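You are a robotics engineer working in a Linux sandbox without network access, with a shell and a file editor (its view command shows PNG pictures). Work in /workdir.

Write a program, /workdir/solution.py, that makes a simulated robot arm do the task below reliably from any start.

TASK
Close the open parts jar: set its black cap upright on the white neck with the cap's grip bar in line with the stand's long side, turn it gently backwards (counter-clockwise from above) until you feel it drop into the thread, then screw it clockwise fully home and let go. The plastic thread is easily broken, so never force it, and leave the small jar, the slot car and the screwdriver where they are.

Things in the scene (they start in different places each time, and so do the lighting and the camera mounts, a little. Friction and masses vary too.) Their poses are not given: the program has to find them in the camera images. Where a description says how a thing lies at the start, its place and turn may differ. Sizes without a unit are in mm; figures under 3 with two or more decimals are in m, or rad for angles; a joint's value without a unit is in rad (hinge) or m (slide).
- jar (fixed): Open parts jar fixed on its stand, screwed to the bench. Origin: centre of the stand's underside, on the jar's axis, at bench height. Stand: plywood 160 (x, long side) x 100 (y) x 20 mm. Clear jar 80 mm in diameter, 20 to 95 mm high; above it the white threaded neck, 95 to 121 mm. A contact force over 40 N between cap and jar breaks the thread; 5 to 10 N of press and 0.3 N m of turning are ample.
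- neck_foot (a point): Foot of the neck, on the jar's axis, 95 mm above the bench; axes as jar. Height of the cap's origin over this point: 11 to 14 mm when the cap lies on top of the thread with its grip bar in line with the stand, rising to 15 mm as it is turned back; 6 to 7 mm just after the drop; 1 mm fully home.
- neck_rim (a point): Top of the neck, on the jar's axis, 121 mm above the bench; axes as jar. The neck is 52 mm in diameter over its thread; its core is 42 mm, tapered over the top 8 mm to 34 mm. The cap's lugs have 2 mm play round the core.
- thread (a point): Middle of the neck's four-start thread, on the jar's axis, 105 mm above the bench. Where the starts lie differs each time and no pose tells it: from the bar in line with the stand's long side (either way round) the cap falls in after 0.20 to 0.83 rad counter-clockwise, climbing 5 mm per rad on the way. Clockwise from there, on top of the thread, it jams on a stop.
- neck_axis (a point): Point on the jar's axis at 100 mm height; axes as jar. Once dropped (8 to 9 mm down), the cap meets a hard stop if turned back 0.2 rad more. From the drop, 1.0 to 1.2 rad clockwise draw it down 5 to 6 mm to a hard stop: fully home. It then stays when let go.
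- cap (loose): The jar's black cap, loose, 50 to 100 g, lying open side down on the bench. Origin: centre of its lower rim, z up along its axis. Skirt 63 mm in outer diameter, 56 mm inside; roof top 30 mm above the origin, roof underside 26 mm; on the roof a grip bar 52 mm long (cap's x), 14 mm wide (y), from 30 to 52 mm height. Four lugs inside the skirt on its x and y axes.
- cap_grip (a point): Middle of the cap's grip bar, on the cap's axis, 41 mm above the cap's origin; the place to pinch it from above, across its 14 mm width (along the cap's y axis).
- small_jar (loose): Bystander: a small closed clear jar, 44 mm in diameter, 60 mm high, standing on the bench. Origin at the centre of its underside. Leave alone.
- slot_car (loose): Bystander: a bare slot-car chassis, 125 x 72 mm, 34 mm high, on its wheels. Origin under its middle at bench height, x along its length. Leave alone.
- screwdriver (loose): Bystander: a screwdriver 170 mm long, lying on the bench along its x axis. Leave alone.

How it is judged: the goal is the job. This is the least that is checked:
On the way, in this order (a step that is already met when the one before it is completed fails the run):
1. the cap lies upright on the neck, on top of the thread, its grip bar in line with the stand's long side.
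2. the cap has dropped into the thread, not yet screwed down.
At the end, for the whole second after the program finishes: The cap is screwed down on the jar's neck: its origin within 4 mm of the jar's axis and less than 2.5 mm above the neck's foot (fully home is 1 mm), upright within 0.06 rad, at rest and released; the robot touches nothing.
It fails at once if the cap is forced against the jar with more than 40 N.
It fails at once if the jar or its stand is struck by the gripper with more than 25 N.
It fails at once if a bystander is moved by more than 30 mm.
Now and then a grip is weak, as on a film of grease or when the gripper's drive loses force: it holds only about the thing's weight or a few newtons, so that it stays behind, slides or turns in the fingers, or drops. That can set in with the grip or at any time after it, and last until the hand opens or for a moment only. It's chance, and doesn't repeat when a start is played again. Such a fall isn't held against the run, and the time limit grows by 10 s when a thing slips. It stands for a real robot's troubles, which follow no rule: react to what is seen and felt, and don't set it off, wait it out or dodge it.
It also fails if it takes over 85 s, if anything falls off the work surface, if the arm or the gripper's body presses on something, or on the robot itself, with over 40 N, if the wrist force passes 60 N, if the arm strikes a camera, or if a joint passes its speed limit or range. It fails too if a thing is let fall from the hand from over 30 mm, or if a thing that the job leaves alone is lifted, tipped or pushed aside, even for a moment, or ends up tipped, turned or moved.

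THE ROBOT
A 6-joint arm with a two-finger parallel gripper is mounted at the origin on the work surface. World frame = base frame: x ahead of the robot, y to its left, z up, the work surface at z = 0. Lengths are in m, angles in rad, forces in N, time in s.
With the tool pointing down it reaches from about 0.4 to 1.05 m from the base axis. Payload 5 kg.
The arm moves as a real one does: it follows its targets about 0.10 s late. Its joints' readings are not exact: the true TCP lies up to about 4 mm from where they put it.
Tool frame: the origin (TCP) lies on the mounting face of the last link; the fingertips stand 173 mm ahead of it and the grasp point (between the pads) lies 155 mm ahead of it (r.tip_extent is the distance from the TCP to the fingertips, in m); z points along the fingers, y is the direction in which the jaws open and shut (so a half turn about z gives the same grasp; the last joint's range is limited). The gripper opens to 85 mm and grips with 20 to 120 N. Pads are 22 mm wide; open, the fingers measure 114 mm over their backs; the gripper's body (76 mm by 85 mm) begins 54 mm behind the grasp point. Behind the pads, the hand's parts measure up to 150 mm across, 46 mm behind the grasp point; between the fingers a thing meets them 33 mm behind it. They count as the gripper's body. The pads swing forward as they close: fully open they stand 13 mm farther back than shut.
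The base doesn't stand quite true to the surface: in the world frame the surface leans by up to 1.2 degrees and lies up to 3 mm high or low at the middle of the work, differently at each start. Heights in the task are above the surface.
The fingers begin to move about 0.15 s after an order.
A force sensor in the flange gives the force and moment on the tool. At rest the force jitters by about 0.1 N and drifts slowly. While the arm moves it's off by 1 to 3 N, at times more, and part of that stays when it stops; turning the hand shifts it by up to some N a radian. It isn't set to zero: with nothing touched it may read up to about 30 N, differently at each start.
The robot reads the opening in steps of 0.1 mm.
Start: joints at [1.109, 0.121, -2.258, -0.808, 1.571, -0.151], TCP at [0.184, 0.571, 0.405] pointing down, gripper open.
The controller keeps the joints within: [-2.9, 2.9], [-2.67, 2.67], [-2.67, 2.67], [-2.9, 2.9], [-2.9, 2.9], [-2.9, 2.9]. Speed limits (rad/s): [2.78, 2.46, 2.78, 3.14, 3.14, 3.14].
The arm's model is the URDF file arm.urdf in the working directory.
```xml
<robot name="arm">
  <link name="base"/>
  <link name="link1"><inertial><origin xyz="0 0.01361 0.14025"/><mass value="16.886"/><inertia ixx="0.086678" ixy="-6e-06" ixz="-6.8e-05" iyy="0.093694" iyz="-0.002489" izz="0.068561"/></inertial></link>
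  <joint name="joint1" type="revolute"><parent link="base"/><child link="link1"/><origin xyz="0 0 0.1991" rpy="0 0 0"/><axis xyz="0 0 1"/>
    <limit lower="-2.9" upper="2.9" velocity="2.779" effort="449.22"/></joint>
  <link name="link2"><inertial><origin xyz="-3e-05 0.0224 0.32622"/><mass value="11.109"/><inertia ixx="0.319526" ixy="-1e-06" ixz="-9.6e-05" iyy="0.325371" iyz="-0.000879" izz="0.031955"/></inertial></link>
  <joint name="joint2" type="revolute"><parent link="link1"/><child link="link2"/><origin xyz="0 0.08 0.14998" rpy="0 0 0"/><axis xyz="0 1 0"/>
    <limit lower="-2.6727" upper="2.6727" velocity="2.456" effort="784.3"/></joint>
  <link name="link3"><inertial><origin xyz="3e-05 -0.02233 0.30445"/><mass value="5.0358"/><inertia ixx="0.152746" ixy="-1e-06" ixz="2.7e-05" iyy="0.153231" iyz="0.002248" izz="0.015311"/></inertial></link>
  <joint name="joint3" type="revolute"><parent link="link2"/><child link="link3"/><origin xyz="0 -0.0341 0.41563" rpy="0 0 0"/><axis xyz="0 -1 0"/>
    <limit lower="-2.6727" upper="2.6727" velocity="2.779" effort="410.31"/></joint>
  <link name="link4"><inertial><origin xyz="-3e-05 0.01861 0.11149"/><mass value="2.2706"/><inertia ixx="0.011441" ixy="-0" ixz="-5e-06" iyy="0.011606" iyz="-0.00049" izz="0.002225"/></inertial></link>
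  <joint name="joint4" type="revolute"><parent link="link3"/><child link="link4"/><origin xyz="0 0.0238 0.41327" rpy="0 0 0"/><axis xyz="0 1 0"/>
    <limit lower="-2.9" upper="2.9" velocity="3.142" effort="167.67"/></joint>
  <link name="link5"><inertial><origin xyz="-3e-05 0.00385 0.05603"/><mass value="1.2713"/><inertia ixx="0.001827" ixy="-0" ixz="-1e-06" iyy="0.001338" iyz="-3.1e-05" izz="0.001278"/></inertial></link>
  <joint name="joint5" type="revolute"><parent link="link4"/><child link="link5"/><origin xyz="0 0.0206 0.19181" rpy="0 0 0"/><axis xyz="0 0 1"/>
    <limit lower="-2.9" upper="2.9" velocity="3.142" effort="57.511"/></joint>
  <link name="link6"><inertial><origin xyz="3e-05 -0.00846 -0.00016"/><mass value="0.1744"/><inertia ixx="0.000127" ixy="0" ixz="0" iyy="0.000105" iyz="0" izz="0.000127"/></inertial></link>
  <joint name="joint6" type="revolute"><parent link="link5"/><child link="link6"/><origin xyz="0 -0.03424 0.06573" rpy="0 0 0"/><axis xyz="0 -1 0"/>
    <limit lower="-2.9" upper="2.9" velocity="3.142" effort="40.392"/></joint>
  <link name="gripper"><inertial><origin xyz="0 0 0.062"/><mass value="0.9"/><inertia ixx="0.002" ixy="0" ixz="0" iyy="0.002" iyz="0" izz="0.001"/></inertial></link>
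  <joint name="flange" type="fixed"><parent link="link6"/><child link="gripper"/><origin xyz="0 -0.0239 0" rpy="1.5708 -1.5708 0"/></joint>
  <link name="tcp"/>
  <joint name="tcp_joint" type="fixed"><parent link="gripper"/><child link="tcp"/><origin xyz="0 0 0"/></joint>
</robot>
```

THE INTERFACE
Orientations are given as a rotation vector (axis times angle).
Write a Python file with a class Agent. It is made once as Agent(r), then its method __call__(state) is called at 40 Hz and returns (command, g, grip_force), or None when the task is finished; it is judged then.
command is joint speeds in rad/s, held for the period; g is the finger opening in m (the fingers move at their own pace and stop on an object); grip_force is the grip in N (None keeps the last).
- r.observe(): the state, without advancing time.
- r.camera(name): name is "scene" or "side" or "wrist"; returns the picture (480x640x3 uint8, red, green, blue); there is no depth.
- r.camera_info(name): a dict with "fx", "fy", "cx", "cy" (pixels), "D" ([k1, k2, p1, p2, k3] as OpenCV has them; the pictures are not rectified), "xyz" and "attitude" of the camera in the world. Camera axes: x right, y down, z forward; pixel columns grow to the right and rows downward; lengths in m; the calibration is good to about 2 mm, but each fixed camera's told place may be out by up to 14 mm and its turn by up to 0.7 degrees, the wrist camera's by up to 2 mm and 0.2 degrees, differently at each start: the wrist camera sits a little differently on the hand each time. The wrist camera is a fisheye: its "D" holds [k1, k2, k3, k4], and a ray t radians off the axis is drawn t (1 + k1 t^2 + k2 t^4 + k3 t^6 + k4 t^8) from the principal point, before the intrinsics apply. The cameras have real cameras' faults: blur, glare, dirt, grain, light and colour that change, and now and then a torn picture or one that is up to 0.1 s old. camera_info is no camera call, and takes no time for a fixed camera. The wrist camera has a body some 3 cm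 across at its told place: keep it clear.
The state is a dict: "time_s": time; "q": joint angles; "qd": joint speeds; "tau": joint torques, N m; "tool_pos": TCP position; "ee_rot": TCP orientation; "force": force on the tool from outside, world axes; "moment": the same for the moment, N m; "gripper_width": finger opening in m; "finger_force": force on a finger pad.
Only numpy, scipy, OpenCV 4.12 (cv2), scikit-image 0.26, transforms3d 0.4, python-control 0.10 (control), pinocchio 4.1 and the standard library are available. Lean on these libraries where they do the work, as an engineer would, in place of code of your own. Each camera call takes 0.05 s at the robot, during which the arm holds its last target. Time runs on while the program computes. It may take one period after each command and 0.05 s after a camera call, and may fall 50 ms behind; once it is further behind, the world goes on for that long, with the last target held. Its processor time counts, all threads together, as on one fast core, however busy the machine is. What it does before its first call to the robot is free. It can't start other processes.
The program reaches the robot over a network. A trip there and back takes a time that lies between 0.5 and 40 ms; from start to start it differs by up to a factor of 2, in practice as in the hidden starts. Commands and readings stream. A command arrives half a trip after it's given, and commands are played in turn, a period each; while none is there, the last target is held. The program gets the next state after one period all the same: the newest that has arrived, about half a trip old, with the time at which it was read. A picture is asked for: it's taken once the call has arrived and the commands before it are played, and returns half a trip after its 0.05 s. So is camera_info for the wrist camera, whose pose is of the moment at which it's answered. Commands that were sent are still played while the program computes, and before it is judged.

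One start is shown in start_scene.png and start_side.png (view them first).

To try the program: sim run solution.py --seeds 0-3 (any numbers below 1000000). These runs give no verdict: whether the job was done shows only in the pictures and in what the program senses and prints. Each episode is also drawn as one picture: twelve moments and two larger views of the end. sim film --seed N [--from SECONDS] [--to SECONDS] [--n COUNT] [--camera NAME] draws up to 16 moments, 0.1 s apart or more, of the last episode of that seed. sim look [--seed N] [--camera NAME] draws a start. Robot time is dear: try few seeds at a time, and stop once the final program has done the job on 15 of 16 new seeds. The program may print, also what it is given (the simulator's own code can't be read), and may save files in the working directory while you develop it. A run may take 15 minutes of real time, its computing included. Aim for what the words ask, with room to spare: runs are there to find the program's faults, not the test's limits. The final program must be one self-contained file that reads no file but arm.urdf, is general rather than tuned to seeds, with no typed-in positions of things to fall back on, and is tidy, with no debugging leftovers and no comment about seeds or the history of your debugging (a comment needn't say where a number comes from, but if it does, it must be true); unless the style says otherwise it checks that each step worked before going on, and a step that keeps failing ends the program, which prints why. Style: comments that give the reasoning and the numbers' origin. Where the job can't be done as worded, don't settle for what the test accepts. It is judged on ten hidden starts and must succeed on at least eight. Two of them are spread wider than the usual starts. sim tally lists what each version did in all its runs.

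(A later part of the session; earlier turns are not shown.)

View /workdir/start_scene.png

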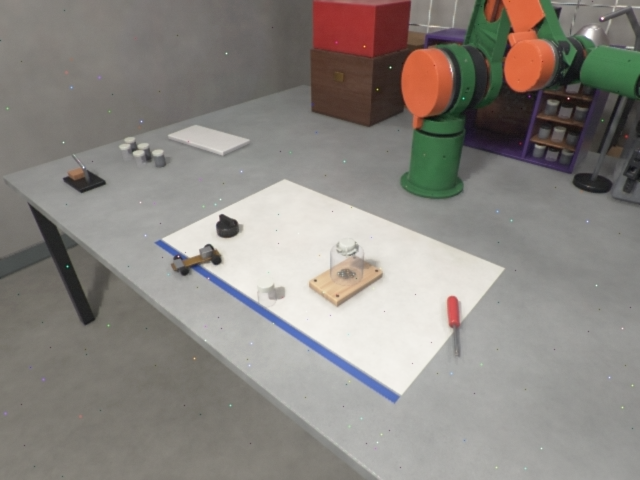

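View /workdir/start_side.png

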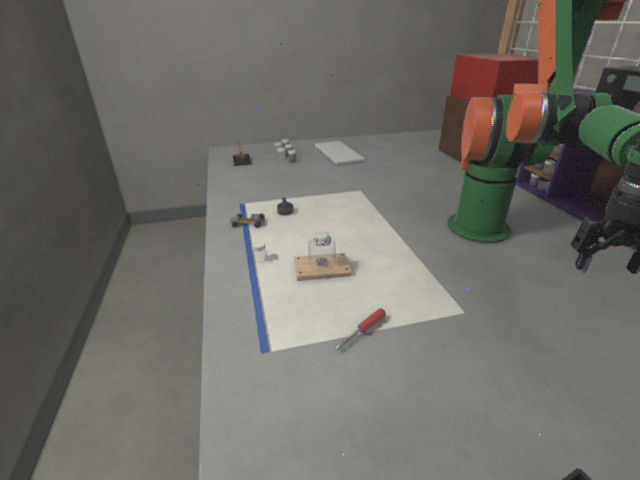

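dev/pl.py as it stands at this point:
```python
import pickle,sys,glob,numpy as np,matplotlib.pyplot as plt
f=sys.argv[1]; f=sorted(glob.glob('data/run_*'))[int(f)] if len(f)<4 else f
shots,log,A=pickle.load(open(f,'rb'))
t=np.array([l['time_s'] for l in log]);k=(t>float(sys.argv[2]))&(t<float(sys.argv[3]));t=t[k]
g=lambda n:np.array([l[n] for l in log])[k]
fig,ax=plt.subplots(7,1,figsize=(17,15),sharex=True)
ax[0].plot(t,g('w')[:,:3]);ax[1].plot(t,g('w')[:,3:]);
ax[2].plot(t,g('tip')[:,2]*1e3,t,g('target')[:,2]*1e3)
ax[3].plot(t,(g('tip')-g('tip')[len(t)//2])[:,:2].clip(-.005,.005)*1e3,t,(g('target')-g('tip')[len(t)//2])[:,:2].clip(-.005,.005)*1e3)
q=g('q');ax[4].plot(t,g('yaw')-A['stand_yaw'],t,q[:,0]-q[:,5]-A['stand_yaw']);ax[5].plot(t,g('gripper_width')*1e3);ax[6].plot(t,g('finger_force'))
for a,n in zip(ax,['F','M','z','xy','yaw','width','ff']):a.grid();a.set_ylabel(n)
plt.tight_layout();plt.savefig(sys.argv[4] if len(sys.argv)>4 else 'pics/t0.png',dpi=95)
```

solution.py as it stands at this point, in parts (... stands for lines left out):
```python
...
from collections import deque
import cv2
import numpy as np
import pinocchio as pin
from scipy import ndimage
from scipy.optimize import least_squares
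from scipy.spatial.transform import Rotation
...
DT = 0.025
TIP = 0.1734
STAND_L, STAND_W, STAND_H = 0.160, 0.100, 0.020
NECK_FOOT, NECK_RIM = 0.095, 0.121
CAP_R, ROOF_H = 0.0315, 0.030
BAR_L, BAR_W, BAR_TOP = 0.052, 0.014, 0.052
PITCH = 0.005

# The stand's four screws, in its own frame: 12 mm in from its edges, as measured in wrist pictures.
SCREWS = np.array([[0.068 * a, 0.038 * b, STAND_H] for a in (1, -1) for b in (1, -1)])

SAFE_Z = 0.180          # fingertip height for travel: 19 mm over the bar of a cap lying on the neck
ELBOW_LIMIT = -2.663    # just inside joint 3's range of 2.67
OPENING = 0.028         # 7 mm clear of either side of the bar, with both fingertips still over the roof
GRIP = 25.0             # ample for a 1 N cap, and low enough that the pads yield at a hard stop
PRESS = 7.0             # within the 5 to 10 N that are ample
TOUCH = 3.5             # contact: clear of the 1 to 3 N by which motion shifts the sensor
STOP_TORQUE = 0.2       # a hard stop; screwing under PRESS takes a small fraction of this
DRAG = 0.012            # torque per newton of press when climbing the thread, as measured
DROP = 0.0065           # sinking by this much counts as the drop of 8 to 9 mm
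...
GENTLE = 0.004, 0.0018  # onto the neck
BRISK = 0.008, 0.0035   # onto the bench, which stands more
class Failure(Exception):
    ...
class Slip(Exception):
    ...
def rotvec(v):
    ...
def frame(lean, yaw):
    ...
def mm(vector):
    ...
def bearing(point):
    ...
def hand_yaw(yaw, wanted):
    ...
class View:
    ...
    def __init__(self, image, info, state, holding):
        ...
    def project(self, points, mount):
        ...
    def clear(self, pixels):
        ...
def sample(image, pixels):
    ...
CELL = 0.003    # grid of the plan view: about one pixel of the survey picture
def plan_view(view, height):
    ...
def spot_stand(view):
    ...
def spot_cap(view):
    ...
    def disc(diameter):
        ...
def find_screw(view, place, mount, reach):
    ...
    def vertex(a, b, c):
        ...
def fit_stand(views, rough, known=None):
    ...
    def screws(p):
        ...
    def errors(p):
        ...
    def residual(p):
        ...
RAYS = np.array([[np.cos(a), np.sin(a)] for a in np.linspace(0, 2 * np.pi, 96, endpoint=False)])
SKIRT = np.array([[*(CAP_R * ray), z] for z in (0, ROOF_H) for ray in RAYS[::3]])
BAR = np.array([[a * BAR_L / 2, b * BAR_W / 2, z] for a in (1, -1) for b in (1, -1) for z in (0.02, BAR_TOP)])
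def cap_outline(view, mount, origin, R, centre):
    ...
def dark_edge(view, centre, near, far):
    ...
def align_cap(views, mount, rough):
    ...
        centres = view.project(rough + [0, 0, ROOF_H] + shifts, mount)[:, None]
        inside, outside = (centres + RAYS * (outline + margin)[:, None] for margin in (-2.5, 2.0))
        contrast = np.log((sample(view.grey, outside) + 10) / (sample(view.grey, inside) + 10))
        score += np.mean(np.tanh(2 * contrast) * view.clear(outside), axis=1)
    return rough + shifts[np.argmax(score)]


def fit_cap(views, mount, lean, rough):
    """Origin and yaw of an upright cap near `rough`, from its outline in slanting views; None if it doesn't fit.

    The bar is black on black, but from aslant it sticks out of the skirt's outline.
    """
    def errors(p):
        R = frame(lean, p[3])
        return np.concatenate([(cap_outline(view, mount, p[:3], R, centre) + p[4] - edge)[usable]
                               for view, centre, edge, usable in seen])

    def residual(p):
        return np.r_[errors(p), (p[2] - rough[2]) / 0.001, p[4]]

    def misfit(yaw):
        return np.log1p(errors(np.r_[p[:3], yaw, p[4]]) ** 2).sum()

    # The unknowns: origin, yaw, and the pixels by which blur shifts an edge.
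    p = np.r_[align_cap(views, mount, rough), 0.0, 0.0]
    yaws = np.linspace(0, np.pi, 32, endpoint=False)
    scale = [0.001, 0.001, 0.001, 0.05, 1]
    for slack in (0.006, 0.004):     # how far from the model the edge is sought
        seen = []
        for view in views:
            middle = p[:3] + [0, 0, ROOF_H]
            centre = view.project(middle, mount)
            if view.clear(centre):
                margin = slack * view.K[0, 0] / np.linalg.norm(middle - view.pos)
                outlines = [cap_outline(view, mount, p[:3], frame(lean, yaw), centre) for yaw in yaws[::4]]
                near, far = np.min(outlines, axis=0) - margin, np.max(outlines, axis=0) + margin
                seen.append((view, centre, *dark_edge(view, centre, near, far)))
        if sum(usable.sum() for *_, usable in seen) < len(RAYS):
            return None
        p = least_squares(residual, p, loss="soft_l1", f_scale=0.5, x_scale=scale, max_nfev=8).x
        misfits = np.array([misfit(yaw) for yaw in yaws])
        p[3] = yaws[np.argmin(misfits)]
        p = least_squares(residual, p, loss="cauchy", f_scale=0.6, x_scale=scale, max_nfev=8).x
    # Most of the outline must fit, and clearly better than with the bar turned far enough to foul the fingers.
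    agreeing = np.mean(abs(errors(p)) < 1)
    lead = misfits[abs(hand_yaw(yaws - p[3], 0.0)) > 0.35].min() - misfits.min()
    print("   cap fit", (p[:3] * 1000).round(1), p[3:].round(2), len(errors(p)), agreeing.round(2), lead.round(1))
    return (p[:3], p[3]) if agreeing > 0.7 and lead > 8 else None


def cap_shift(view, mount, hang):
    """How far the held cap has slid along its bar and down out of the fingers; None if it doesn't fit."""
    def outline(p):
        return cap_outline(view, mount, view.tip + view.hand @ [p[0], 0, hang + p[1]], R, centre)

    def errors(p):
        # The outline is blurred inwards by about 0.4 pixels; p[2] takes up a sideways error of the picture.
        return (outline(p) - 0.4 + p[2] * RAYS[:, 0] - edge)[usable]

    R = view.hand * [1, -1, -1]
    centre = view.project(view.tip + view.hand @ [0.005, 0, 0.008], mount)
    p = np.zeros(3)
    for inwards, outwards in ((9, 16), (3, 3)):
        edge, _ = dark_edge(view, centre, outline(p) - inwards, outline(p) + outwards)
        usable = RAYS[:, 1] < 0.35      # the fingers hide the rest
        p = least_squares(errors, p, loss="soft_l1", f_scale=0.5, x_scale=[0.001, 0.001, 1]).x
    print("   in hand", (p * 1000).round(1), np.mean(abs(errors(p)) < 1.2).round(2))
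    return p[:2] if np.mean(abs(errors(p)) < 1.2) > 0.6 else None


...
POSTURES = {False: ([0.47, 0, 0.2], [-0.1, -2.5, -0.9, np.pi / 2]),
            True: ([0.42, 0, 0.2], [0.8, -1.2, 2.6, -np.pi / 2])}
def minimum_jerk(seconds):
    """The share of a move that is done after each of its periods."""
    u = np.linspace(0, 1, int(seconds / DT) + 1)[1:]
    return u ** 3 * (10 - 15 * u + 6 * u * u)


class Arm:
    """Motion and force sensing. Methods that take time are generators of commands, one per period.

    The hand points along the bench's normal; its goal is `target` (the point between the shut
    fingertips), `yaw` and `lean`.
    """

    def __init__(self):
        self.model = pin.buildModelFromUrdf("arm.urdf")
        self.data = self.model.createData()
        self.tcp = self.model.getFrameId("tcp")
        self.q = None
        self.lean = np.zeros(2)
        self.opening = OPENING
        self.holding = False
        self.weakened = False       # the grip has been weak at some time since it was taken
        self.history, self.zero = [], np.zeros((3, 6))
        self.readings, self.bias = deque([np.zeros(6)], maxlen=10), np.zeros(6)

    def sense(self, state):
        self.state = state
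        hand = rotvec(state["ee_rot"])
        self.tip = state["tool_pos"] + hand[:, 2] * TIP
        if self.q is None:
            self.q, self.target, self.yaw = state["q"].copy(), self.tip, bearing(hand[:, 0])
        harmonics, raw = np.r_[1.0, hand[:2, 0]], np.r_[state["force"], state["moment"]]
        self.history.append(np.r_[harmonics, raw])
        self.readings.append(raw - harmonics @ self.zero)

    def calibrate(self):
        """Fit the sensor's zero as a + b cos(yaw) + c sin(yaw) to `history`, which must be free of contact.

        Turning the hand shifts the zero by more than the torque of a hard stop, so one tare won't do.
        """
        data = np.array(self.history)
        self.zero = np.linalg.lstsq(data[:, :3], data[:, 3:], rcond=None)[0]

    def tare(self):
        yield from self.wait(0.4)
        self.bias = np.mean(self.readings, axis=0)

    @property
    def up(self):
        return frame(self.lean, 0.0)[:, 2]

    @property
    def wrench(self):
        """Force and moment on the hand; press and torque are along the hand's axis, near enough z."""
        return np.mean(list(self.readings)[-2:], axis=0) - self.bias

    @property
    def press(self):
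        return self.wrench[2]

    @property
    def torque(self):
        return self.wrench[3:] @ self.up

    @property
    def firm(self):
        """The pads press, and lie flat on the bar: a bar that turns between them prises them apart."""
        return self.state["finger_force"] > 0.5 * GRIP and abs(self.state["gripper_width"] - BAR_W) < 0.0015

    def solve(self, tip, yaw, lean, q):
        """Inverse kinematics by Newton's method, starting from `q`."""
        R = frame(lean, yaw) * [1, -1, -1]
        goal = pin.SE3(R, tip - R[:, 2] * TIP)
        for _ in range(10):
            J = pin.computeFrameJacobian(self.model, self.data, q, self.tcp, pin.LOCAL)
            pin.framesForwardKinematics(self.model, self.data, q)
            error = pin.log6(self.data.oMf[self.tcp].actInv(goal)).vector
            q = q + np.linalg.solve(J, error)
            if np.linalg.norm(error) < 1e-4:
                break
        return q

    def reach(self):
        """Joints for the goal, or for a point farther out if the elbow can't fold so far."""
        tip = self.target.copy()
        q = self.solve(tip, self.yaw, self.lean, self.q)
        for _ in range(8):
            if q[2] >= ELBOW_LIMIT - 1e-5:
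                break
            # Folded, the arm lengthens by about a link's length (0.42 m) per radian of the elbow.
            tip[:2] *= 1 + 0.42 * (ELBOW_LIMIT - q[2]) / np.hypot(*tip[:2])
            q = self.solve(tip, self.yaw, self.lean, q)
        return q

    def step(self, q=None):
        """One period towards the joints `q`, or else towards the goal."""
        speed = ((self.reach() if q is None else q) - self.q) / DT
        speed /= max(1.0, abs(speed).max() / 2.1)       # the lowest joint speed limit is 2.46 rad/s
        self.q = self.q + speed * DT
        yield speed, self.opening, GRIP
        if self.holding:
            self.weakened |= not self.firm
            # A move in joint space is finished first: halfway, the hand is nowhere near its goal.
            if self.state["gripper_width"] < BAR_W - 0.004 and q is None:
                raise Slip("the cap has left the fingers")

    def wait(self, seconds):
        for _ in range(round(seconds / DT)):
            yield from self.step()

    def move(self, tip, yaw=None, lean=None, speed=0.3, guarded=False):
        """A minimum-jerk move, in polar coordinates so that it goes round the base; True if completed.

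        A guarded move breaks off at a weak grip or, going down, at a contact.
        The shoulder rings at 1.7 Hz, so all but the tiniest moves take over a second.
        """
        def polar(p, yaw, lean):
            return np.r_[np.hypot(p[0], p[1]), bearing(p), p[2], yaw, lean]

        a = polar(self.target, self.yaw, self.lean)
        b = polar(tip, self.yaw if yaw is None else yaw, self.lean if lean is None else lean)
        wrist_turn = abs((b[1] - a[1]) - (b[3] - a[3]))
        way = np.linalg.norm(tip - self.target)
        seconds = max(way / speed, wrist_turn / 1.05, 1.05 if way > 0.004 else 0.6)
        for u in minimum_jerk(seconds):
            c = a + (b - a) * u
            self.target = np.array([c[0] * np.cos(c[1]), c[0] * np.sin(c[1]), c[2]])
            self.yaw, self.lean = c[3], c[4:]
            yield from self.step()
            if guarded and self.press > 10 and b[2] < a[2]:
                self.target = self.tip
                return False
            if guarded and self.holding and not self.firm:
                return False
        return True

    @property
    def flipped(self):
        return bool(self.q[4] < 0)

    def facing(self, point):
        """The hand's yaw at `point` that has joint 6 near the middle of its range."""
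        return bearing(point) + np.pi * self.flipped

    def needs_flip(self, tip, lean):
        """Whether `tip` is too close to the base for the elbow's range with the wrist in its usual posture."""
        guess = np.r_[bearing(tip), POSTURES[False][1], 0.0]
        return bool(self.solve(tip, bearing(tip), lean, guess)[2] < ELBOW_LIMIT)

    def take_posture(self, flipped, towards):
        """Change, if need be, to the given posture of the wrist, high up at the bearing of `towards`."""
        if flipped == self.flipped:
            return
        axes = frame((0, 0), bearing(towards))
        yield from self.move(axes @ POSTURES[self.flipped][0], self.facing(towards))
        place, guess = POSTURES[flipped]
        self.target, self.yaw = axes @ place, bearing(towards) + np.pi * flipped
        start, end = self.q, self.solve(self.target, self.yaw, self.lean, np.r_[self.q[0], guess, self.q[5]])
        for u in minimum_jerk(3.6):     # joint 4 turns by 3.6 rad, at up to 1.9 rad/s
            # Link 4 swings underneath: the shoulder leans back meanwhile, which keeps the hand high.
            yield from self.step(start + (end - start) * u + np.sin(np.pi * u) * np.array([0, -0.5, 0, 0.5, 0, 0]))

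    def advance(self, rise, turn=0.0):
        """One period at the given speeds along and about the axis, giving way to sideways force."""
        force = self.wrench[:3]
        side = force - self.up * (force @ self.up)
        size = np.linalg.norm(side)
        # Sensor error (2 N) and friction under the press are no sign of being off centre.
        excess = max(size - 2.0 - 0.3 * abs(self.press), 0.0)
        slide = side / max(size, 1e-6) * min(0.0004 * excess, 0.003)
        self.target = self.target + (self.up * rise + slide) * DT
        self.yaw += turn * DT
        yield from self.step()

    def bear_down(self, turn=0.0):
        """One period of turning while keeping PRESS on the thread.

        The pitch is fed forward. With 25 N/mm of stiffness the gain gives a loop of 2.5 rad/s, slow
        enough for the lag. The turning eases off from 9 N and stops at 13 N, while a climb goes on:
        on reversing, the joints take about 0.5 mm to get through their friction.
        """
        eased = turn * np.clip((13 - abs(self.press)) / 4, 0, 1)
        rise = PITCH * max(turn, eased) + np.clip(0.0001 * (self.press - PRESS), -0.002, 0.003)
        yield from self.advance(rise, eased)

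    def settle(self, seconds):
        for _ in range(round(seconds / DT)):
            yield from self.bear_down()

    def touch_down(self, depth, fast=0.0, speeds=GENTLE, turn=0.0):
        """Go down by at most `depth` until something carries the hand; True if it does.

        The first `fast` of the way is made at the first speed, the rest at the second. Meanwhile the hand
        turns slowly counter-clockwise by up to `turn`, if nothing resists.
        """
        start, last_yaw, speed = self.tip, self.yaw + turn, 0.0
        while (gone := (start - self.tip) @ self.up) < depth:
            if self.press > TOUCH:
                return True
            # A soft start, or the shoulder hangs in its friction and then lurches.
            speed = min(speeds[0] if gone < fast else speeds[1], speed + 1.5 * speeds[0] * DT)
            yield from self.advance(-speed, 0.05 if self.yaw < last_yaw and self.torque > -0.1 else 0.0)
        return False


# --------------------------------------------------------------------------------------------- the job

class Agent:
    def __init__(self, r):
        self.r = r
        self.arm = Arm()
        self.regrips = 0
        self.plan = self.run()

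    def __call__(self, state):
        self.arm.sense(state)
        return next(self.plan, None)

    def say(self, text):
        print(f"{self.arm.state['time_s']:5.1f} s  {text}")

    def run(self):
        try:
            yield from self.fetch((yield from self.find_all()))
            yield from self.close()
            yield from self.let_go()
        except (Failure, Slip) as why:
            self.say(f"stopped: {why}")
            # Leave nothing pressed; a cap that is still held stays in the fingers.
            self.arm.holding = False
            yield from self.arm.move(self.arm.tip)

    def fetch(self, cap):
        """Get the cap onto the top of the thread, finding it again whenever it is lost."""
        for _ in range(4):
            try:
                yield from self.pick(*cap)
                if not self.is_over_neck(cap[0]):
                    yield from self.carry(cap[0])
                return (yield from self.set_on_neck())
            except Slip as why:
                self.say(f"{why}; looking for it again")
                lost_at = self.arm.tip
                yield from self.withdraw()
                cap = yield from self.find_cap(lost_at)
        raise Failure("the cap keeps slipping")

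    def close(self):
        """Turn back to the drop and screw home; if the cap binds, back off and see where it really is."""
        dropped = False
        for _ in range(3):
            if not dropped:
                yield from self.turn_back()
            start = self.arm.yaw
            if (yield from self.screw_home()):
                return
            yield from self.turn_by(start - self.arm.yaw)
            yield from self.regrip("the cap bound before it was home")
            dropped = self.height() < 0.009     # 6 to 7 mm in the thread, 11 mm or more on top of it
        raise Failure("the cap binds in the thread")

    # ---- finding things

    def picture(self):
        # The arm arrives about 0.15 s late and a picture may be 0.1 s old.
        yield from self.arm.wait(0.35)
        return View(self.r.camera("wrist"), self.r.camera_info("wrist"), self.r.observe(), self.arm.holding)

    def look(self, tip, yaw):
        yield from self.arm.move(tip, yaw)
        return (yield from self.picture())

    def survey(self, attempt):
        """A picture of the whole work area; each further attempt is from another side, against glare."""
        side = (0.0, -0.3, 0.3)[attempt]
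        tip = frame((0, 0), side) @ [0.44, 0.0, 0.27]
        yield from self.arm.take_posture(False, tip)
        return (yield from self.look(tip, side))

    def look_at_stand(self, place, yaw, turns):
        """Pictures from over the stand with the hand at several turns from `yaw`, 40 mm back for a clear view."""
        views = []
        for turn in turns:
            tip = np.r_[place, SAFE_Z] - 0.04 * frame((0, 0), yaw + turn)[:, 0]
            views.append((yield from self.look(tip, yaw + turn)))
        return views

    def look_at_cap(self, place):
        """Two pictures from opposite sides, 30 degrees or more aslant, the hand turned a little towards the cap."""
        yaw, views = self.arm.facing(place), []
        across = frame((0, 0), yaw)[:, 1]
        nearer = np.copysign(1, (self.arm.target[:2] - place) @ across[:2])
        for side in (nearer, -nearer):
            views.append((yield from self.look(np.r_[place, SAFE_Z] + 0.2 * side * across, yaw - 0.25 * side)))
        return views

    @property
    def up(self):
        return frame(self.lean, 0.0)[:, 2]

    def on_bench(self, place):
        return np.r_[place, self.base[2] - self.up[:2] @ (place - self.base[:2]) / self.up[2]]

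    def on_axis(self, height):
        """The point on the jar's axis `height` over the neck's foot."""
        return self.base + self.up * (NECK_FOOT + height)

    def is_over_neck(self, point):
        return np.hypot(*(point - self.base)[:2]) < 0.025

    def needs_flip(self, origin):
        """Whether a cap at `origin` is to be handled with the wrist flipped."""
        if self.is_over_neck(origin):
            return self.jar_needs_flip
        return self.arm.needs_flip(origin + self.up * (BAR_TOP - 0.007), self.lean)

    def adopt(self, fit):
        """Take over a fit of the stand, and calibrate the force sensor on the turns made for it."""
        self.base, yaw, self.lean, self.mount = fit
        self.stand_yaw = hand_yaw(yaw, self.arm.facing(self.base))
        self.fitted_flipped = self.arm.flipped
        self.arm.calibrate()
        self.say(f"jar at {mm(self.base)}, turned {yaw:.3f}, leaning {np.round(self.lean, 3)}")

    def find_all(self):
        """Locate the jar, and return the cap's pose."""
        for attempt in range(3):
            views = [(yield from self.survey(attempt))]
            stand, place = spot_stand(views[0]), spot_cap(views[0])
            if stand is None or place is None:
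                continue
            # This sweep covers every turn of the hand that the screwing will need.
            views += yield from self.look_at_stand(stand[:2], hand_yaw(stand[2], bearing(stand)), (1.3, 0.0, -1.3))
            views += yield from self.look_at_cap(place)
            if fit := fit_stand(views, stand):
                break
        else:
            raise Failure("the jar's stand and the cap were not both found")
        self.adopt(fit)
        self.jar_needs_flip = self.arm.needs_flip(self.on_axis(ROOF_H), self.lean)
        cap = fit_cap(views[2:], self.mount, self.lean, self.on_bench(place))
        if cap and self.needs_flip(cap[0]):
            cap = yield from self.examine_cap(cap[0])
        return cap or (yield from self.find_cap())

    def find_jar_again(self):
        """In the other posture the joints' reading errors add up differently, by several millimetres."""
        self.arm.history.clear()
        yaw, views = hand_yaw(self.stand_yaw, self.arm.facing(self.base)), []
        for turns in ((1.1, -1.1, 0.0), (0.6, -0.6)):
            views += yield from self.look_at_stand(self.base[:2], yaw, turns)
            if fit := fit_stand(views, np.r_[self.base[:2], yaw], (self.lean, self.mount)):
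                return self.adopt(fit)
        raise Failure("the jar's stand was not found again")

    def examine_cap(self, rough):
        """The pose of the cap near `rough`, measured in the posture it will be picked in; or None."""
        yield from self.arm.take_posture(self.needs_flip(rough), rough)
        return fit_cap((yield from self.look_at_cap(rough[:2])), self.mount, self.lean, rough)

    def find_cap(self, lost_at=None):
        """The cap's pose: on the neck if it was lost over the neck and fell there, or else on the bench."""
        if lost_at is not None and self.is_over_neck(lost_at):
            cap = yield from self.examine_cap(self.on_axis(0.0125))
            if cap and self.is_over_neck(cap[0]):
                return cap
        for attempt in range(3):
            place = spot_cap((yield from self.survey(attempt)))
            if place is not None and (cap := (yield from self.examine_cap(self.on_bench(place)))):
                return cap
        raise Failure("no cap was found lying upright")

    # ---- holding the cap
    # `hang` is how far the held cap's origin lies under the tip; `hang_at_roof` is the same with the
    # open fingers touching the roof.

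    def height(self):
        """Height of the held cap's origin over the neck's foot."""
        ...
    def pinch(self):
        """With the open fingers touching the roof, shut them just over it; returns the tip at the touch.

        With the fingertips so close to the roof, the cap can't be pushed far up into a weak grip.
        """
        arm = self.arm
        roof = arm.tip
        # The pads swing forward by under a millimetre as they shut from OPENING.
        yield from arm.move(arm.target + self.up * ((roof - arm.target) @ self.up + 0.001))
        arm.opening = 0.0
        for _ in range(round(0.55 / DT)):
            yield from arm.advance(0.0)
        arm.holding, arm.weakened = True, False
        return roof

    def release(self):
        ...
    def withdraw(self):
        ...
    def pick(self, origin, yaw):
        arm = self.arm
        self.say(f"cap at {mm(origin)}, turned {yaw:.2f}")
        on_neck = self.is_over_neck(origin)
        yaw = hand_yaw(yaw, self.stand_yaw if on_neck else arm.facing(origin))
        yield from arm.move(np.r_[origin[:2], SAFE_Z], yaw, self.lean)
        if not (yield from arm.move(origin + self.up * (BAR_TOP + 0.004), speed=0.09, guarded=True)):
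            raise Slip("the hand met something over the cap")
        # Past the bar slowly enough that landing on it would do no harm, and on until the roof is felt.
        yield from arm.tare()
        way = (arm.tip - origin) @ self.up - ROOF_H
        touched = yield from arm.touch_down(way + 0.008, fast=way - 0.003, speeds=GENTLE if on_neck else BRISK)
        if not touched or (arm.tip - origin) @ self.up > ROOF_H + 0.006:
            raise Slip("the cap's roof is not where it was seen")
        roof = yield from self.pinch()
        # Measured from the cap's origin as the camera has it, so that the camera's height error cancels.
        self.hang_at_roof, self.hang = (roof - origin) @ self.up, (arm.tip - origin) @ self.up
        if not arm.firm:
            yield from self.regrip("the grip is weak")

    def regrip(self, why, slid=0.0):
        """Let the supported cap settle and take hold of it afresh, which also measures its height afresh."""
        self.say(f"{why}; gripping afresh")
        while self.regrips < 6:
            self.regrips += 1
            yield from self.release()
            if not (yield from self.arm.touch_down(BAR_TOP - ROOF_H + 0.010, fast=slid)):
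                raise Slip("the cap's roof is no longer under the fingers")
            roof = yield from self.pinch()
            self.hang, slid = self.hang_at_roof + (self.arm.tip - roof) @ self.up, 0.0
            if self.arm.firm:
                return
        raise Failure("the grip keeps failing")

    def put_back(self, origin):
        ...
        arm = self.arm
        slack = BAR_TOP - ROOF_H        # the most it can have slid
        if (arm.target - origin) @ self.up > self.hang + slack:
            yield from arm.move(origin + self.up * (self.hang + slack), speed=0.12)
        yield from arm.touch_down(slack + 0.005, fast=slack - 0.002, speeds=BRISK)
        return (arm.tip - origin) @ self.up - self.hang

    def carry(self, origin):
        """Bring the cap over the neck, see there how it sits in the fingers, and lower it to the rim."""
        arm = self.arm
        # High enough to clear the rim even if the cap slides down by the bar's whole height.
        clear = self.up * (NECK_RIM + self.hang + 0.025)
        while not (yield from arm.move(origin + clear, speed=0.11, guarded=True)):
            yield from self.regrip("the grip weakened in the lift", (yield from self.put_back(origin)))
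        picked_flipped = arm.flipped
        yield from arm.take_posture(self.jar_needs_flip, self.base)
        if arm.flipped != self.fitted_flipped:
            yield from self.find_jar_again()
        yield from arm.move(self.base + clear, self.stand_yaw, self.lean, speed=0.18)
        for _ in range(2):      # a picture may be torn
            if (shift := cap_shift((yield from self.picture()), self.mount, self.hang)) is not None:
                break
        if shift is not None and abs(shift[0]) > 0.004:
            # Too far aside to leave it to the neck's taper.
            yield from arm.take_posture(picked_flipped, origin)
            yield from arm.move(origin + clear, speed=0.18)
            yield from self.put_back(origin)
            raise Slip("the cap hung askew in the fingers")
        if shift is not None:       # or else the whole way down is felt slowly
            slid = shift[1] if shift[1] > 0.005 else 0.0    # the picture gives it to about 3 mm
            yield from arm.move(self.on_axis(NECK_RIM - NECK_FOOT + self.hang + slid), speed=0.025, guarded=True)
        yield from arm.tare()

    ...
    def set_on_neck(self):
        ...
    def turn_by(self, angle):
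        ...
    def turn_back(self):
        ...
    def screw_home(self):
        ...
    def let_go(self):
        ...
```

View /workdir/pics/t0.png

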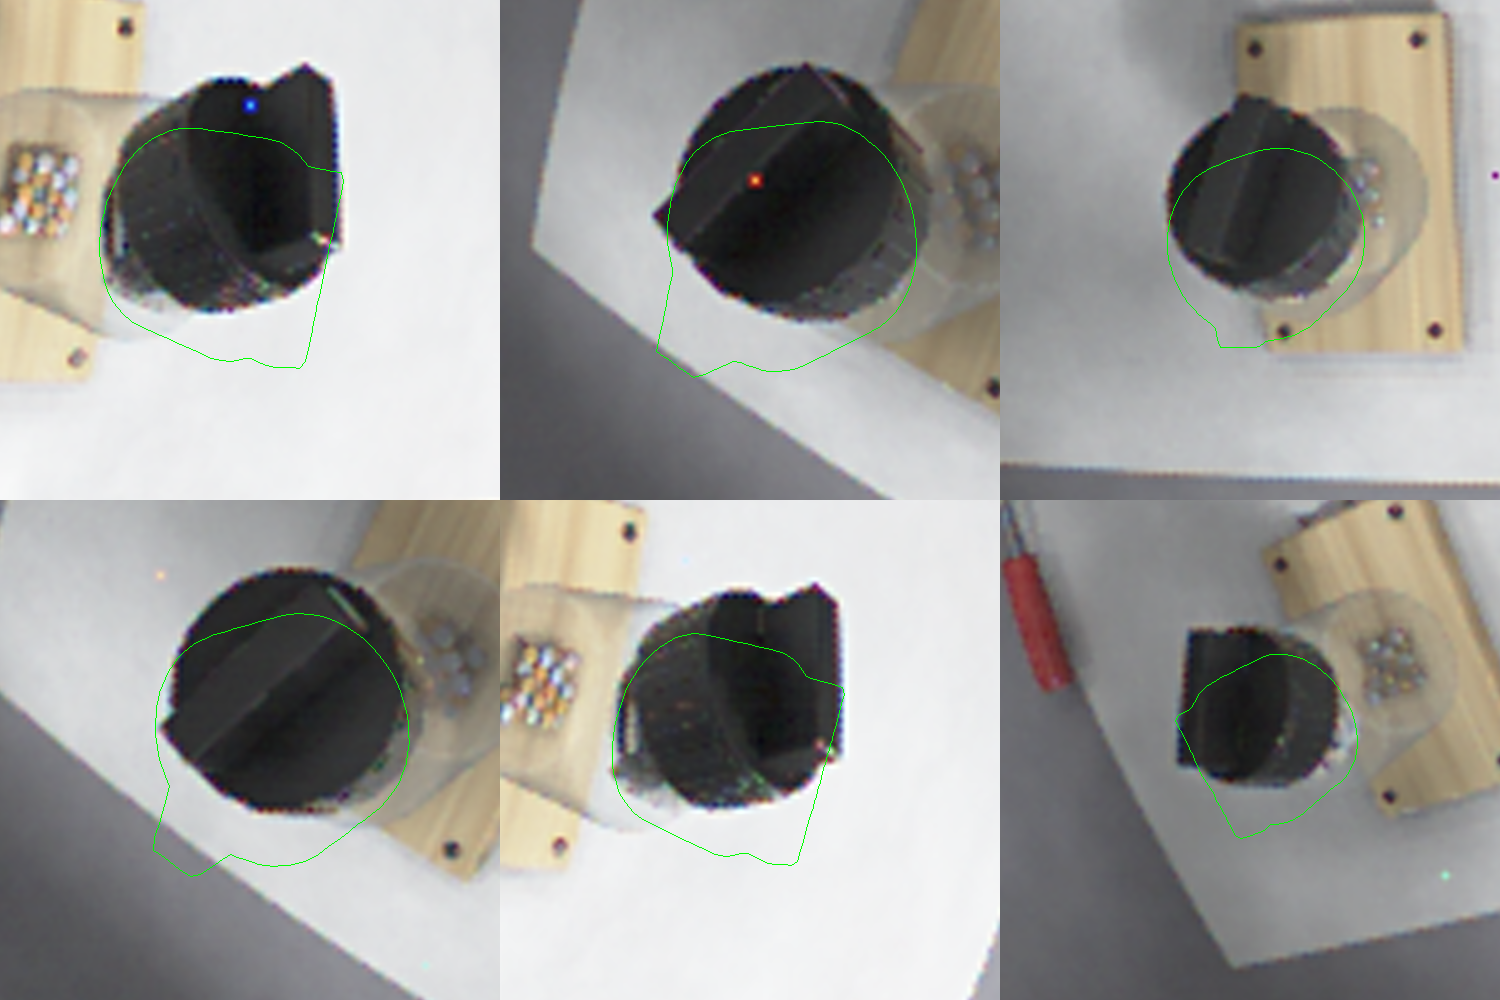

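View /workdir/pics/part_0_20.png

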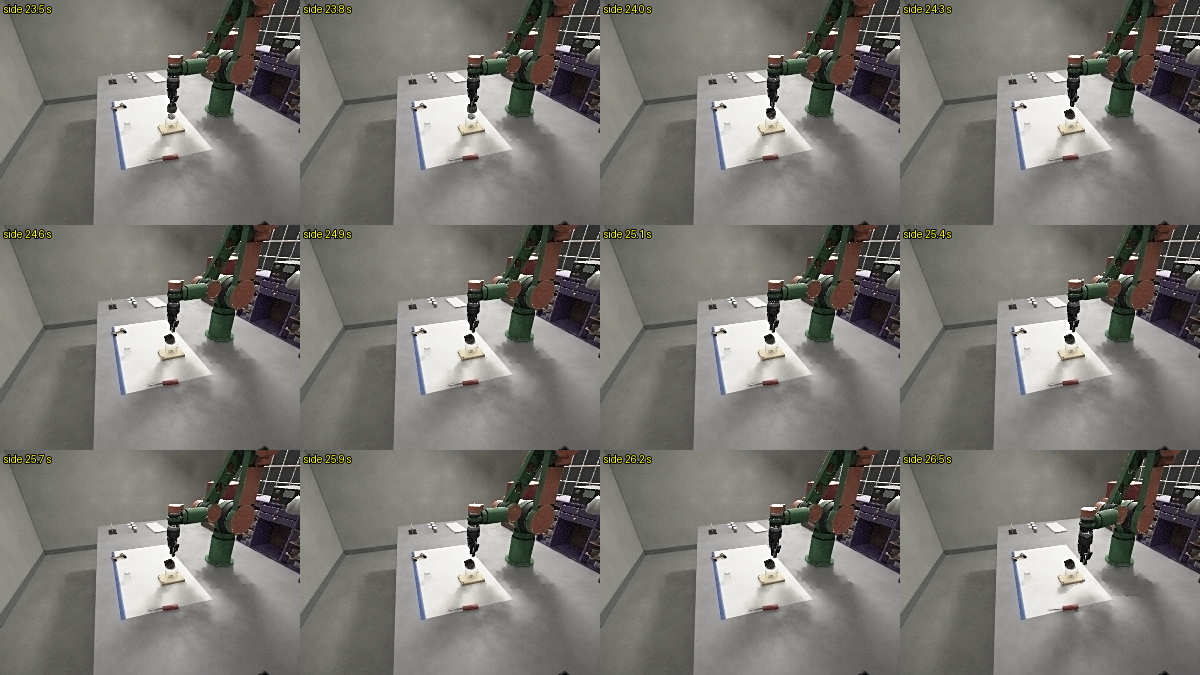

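```bash
cd /workdir; cp solution.py dev/before_tilt.py; python - <<'EOF'
s=open('solution.py').read()
def rep(a,b):
    global s
    assert s.count(a)==1,(s.count(a),a); s=s.replace(a,b)
def between(a,b,new):
    global s
    i=s.index(a);j=s.index(b,i) if b else len(s); s=s[:i]+new+s[j:]
between("def fit_cap(views","def cap_shift",'''def fit_cap(views, mount, lean, rough, tilted=False):
    """Origin, yaw and lean of the cap near `rough`, from its outline in slanting views; None if it doesn't fit.

    The bar is black on black, but from aslant it sticks out of the skirt's outline.
    The cap is taken to stand upright on a bench of the given lean, unless it may be `tilted`.
    """
    def pose(p):
        R = frame(lean + p[5:] if tilted else lean, p[3])
        return p[:3] - R[:, 2] * ROOF_H, R

    def errors(p):
        origin, R = pose(p)
        return np.concatenate([(cap_outline(view, mount, origin, R, centre) + p[4] - edge)[usable]
                               for view, centre, edge, usable in seen])

    def residual(p):
        return np.r_[errors(p), (p[2] - roof[2]) / (0.02 if tilted else 0.001), p[4]]

    def turned(yaw):
        return np.r_[p[:3], yaw, p[4:]]

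    # The unknowns: the roof's middle, the yaw, the pixels by which blur shifts an edge, and any tilt.
    roof = align_cap(views, mount, rough) + [0, 0, ROOF_H]
    p = np.r_[roof, np.zeros(4 if tilted else 2)]
    scale = [0.001, 0.001, 0.001, 0.05, 1, 0.05, 0.05][:len(p)]
    yaws = np.linspace(0, np.pi, 32, endpoint=False)
    for slack in (0.012, 0.008, 0.004) if tilted else (0.006, 0.004):   # how far off the edge is sought
        seen = []
        for view in views:
            centre = view.project(p[:3], mount)
            if view.clear(centre):
                margin = slack * view.K[0, 0] / np.linalg.norm(p[:3] - view.pos)
                outlines = [cap_outline(view, mount, *pose(turned(yaw)), centre) for yaw in yaws[::4]]
                near, far = np.min(outlines, axis=0) - margin, np.max(outlines, axis=0) + margin
                seen.append((view, centre, *dark_edge(view, centre, near, far)))
        if sum(usable.sum() for *_, usable in seen) < len(RAYS):
            return None
        p = least_squares(residual, p, loss="soft_l1", f_scale=0.5, x_scale=scale, max_nfev=8).x
        misfits = np.array([np.log1p(errors(turned(yaw)) ** 2).sum() for yaw in yaws])
        p = least_squares(residual, turned(yaws[np.argmin(misfits)]), loss="cauchy", f_scale=0.6,
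                          x_scale=scale, max_nfev=8).x
    # Most of the outline must fit, and clearly better than with the bar turned far enough to foul the fingers.
    agreeing = np.mean(abs(errors(p)) < 1)
    lead = misfits[abs(hand_yaw(yaws - p[3], 0.0)) > 0.35].min() - misfits.min()
    print("   cap fit", mm(pose(p)[0]), p[3:].round(2), len(errors(p)), agreeing.round(2), lead.round(1))
    if agreeing < 0.7 or lead < 8:
        return None
    return pose(p)[0], p[3], lean + p[5:] if tilted else lean


''')
open('solution.py','w').write(s)
EOF
cat > dev/l.py <<'EOF'
import sys,pickle; sys.path.insert(0,'.')
import solution as S, numpy as np, cv2
a,log,A=pickle.load(open('data/run_1799221011940_d4ca.pkl','rb'));V=[S.View(*s) for s in a];up=S.frame(A['lean'],0)[:,2]
for k in([7,8],[10,11],[7,8,9],[13,14],[7,8,9,12,15]): S.fit_cap([V[i] for i in k],A['mount'],A['lean'],A['base']+up*.1075,True)
a,log,A=pickle.load(open('data/run_1799220164784_de68.pkl','rb'));V=[S.View(*s) for s in a];print(len(V),A['base'])
for k in([7,8],[10,11],[13,14],[6,7,8]): S.fit_cap([V[i] for i in k],A['mount'],A['lean'],np.r_[S.spot_cap(V[6]),0],True)
S.fit_cap(V[4:6],A['mount'],A['lean'],np.r_[S.spot_cap(V[0]),0],True)
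out=[]
for v in V[6:9]:
    u,w=(v.project(np.array([.393,.007,.03]),A['mount'])-50).astype(int);out.append(cv2.warpAffine(v.image,np.array([[5,0,-u*5],[0,5,-w*5]],float),(500,500),flags=cv2.INTER_CUBIC)[...,::-1])
cv2.imwrite('pics/t0.png',np.hstack(out))
EOF
python dev/l.py
```

View /workdir/pics/t0.png

```text
   cap fit (462.5, 132.5, 107.0) mm [ 2.77 -0.58  0.09  0.49] 192 0.92 58.6
   cap fit (462.3, 132.5, 107.0) mm [ 2.77 -0.5   0.1   0.5 ] 192 0.87 41.4
   cap fit (462.8, 131.9, 107.2) mm [ 2.84 -0.59  0.05  0.48] 288 0.92 79.0
   cap fit (462.7, 131.8, 107.8) mm [ 2.76 -0.56  0.04  0.5 ] 178 0.93 31.5
   cap fit (462.9, 131.5, 107.3) mm [ 2.85 -0.58  0.04  0.48] 480 0.92 139.2
15 [4.60855109e-01 8.82156732e-02 3.97706399e-04]
   cap fit (395.9, -5.7, 16.9) mm [ 0.94  0.31 -0.66 -0.16] 192 0.62 19.6
   cap fit (390.4, 8.6, 19.7) mm [-0.06 -0.6   0.07  0.14] 192 0.69 1.1
   cap fit (392.8, -2.1, 15.3) mm [ 1.79  0.12 -0.47  0.01] 192 0.59 12.0
   cap fit (393.4, 4.7, 13.8) mm [ 1.15 -0.21 -0.14  0.  ] 281 0.61 11.0
   cap fit (511.1, -238.9, 1.4) mm [ 1.21 -0.24 -0.01  0.02] 192 0.93 44.3
```

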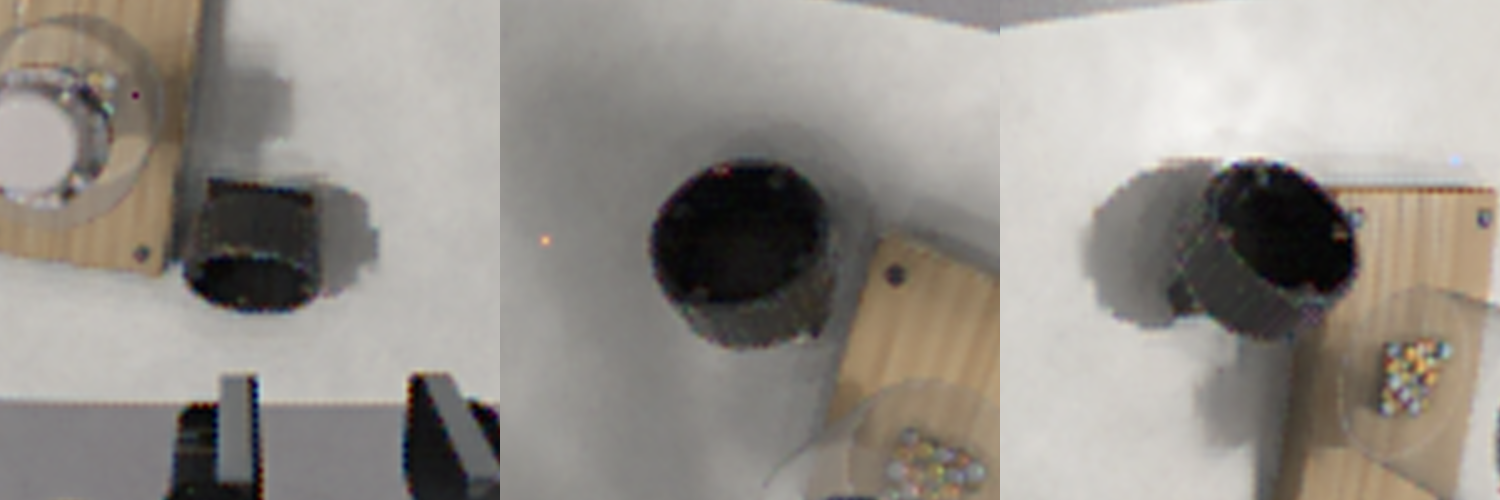

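```bash
cd /workdir; python - <<'EOF'
s=open('solution.py').read()
def rep(a,b):
    global s
    assert s.count(a)==1,(s.count(a),a); s=s.replace(a,b)
def between(a,b,new):
    global s
    i=s.index(a);j=s.index(b,i) if b else len(s); s=s[:i]+new+s[j:]
rep('"""Origin, yaw and lean of the cap near `rough`,','"""Origin, yaw and tilt of the cap near `rough`,')
rep('''    if agreeing < 0.7 or lead < 8:
        return None
    return pose(p)[0], p[3], lean + p[5:] if tilted else lean
''','''    if agreeing < (0.8 if tilted else 0.7) or lead < 8:
        return None
    return pose(p)[0], p[3], p[5:] if tilted else np.zeros(2)
''')
rep("SAFE_Z = 0.180          # fingertip height for travel: 19 mm","SAFE_Z = 0.190          # fingertip height for travel: 29 mm")
rep('''        for _ in range(8):
            if q[2] >= ELBOW_LIMIT - 1e-5:
                break''','''        # The limit is neared with a time constant of 0.2 s, since a sudden stop would overshoot it.
        floor = self.q[2] + (ELBOW_LIMIT - self.q[2]) * DT / 0.2
        for _ in range(8):
            if q[2] >= floor - 1e-5:
                break''')
rep("0.42 * (ELBOW_LIMIT - q[2])","0.42 * (floor - q[2])")
rep('''        """Force and moment on the hand; press and torque are along the hand's axis, near enough z."""''','''        """Force and moment on the hand; `press` and `torque` are their parts along the hand's axis."""''')
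rep("        return self.wrench[2]\n","        return self.wrench[:3] @ self.up\n")
rep('''        force = self.wrench[:3]
        side = force - self.up * (force @ self.up)
''','''        side = self.wrench[:3] - self.up * self.press
''')
rep("The hand points along the bench's normal; its goal is `target` (the point between the shut\n    fingertips), `yaw` and `lean`.","The hand points down, along -`up`; its goal is `target` (the point between the shut fingertips),\n    `yaw` and `lean`.")
rep("        self.regrips = 0\n","        self.regrips = 0\n")
between("        for _ in range(4):\n            try:","            except Slip as why:",'''        spot = cap[0]       # where the cap can be put back
        for _ in range(4):
            try:
                origin, yaw, tilt = cap
                self.say(f"cap at {mm(origin)}, turned {yaw:.2f}, tilted {np.hypot(*tilt):.2f}")
                if tilt.any():
                    yield from self.pick_tilted(origin, yaw, self.lean + tilt)
                    yield from self.carry(spot)
                elif self.is_over_neck(origin):
                    yield from self.pick(origin, yaw)
                else:
                    spot = origin
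                    yield from self.pick(origin, yaw)
                    yield from self.lift(origin)
                    yield from self.carry(spot)
                return (yield from self.set_on_neck())
''')
rep('''        self.say(f"cap at {mm(origin)}, turned {yaw:.2f}")
''','')
between("    def examine_cap","    # ---- holding the cap",'''    def examine_cap(self, rough, fallen=False):
        """The pose of the cap near `rough`, measured in the posture it will be picked in; or None."""
        yield from self.arm.take_posture(self.needs_flip(rough), rough)
        views = yield from self.look_at_cap(rough[:2])
        cap = fit_cap(views, self.mount, self.lean, rough)
        if cap is None and fallen:      # it may be perched on the neck or on the stand's edge
            cap = fit_cap(views, self.mount, self.lean, rough, tilted=True)
        return cap

    def find_cap(self, lost_at=None):
        """The cap's pose: on the neck if it was lost near the neck and fell there, or else on the bench."""
        fallen = lost_at is not None
        if fallen and np.hypot(*(lost_at - self.base)[:2]) < 0.05:
            cap = yield from self.examine_cap(self.on_axis(0.0125), fallen)
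            if cap and self.is_over_neck(cap[0]):
                return cap
        for attempt in range(3):
            place = spot_cap((yield from self.survey(attempt)))
            if place is not None and (cap := (yield from self.examine_cap(self.on_bench(place), fallen))):
                return cap
        raise Failure("no cap was found lying with its bar up")

''')
rep('''        yield from arm.move(np.r_[origin[:2], SAFE_Z], yaw, self.lean)
''','''        # The knuckles, about 135 by 40 mm, come down lower than the neck (26 mm in radius).
        x, y, _ = (self.base - origin) @ frame((0, 0), yaw)
        if not on_neck and np.hypot(x, max(abs(y) - 0.047, 0)) < 0.048:
            raise Failure("the cap lies too close to the jar for the hand")
        yield from arm.move(np.r_[origin[:2], SAFE_Z], yaw, self.lean)
''')
rep('''    def regrip(self''','''    def pick_tilted(self, origin, yaw, lean):
        """Pick a cap that fell and came to rest aslant, along its own axis, and bring it upright."""
        arm, axis = self.arm, frame(lean, 0.0)[:, 2]
        yaw = hand_yaw(yaw, arm.facing(origin))
        start = origin + axis * max(BAR_TOP + 0.03, (SAFE_Z - origin[2]) / axis[2])
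        if np.hypot(*lean) > 0.7 or not all(arm.can_reach(tip, yaw, lean) for tip in (start, origin + axis * ROOF_H)):
            raise Failure("the cap lies tilted in a way the hand can't match")
        yield from arm.move(start, yaw, lean, speed=0.1)
        yield from arm.move(origin + axis * (BAR_TOP + 0.004), speed=0.09)
        yield from arm.tare()
        # Stop short of the roof, for a touch might topple the cap.
        way = (arm.tip - origin) @ axis - ROOF_H - 0.001
        if (yield from arm.touch_down(way, fast=way)) and (arm.tip - origin) @ axis > ROOF_H + 0.006:
            raise Slip("the cap's roof is not where it was seen")
        yield from self.pinch()
        self.hang = (arm.tip - origin) @ axis
        while (arm.tip - origin) @ axis < self.hang + 0.010:    # slowly, since a lug may be caught
            yield from arm.advance(GENTLE[0])
            if arm.press < -10:
                raise Failure("the cap is caught fast")
        yield from arm.move(origin + axis * (self.hang + 0.04), speed=0.05)
        yield from arm.move(np.r_[arm.target[:2], SAFE_Z], lean=self.lean, speed=0.11)

    def regrip(self''')
rep("((roof - arm.target) @ self.up + 0.001))","((roof - arm.target) @ arm.up + 0.001))")
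rep("arm.target + self.up * ((roof","arm.target + arm.up * ((roof")
rep('''    def needs_flip(self, tip, lean):''','''    def can_reach(self, tip, yaw, lean):
        """Whether the hand can take this pose in the present posture."""
        q = self.solve(tip, yaw, lean, self.q)
        return q[2] > ELBOW_LIMIT and np.all(abs(q) < 2.87)

    def needs_flip(self, tip, lean):''')
between("    def carry(self, origin):","        yield from arm.take_posture(self.jar_needs_flip",'''    @property
    def clearance(self):
        """The tip's offset from the bench that clears the rim even if the cap slides down by its bar's height."""
        return self.up * (NECK_RIM + self.hang + 0.025)

    def lift(self, origin):
        while not (yield from self.arm.move(origin + self.clearance, speed=0.11, guarded=True)):
            yield from self.regrip("the grip weakened in the lift", (yield from self.put_back(origin)))

    def carry(self, spot):
        """Bring the cap over the neck, see there how it sits in the fingers, and lower it to the rim."""
        arm = self.arm
''')
rep("arm.move(self.base + clear,","arm.move(self.base + self.clearance,")
rep('''arm.take_posture(picked_flipped, origin)
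            yield from arm.move(origin + clear, speed=0.18)
            yield from self.put_back(origin)''','''arm.take_posture(self.needs_flip(spot), spot)
            yield from arm.move(spot + self.clearance, speed=0.18)
            yield from self.put_back(spot)''')
rep("        self.regrips = 0\n","        self.regrips = 0\n        self.hang_at_roof = ROOF_H\n")
open('solution.py','w').write(s)
EOF
cat solution.py dev/tail.py dev/inj_e.py > dev/logged_e.py; sim run dev/logged_e.py --seeds 20,21,141
```

```text
seed 20: ran (79.2 s, 0.88 s of it while the program computed)
  peaks (forces smoothed over 0.04 s; joint_speed as a share of its limit): {'wrist_N': 19.01, 'joint_speed': 0.64}
  printed:
    data/run_1799221607982_96cf.pkl
     10.8 s  jar at (457.1, 130.8, -1.9) mm, turned 0.016, leaning [-0.005 -0.011]
       cap fit (459.2, -313.3, 4.5) mm [ 2.82 -0.37] 347 0.93 48.6
     10.8 s  cap at (459.2, -313.3, 4.5) mm, turned 2.82, tilted 0.00
    inject 23.8917
       in hand [  -0.6   23.8 -465.2] 0.9
     24.5 s  the cap has left the fingers; looking for it again
       cap fit (465.7, 133.2, 104.9) mm [ 0.12 -0.56] 192 0.49 9.4
       cap fit (459.8, 133.3, 106.5) mm [ 2.67 -0.57  0.05  0.47] 192 0.93 71.2
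     29.2 s  cap at (459.8, 133.3, 106.5) mm, turned 2.67, tilted 0.48
       in hand [   1.5    2.4 -463.6] 0.69
     57.5 s  cap on top of the thread, 10.0 mm up
     65.8 s  dropped by 8.1 mm after 0.51 rad back
     72.6 s  stop after 1.07 rad and 5.2 mm down, -2.5 mm up
       cap fit (455.3, 131.6, 94.5) mm [ 2.66 -0.73] 192 0.96 73.8
     77.6 s  done: the cap is seen (-0.7, 0.3, 0.5) mm from home
seed 21: ran (76.06 s, 1.18 s of it while the program computed)
  peaks (forces smoothed over 0.04 s; joint_speed as a share of its limit): {'wrist_N': 13.62, 'joint_speed': 0.67}
  printed:
    data/run_1799221607987_ce53.pkl
     10.8 s  jar at (633.0, 51.0, -0.1) mm, turned -0.328, leaning [-0.01  0.02]
       cap fit (619.7, -233.8, 3.2) mm [ 1.85 -0.37] 384 0.94 94.4
     10.8 s  cap at (619.7, -233.8, 3.2) mm, turned 1.85, tilted 0.00
    inject 23.183300000000003
       in hand [  -1.4   18.3 -677.5] 0.97
     23.8 s  the cap has left the fingers; looking for it again
       cap fit (640.7, 53.6, 108.8) mm [ 1.1  -0.98] 172 0.35 20.8
       cap fit (638.7, 56.7, 108.0) mm [ 1.18 -0.43  0.16 -0.08] 164 0.38 40.7
       cap fit (746.0, -176.2, -1.0) mm [ 1.46 -0.32] 192 0.92 42.8
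     33.6 s  cap at (746.0, -176.2, -1.0) mm, turned 1.46, tilted 0.00
       in hand [-8.000e-01 -3.000e-01 -7.978e+02] 0.92
     53.9 s  cap on top of the thread, 11.1 mm up
     62.5 s  dropped by 7.9 mm after 0.65 rad back
     69.2 s  stop after 1.07 rad and 5.3 mm down, 0.2 mm up
       cap fit (635.5, 51.5, 96.2) mm [ 2.42 -0.62] 192 0.96 62.9
     74.5 s  done: the cap is seen (0.6, -0.5, 0.4) mm from home
seed 141: ran (75.47 s, 1.01 s of it while the program computed)
  peaks (forces smoothed over 0.04 s; joint_speed as a share of its limit): {'wrist_N': 13.46, 'joint_speed': 0.63}
  printed:
    data/run_1799221607998_522c.pkl
     10.8 s  jar at (602.6, 69.1, 3.0) mm, turned -0.256, leaning [-0.     0.008]
       cap fit (453.8, -118.1, 4.4) mm [ 2.5  -0.31] 384 0.97 70.9
     10.8 s  cap at (453.8, -118.1, 4.4) mm, turned 2.50, tilted 0.00
    inject 22.875
       in hand [  -1.1   24.5 -609.6] 0.8
     23.5 s  the cap has left the fingers; looking for it again
       cap fit (605.7, 54.9, 115.0) mm [ 2.89 -1.34] 192 0.56 34.8
       cap fit (604.4, 64.2, 112.2) mm [ 2.31 -0.47  0.48 -0.01] 192 0.96 50.1
     28.2 s  cap at (604.4, 64.2, 112.2) mm, turned 2.31, tilted 0.48
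       in hand [ 4.000e-01  9.000e-01 -8.699e+02] 0.9
     53.3 s  cap on top of the thread, 13.0 mm up
     61.6 s  dropped by 8.1 mm after 0.60 rad back
     68.5 s  stop after 1.08 rad and 5.3 mm down, 1.5 mm up
       cap fit (604.3, 68.5, 99.8) mm [ 2.44 -0.46] 192 0.9 65.7
     73.9 s  done: the cap is seen (1.0, -0.5, 0.8) mm from home
seed 20 drawn, picture: /workdir/pics/film_32_20.png
seed 21 drawn, picture: /workdir/pics/film_32_21.png
seed 141 drawn, picture: /workdir/pics/film_32_141.png
3 run
```

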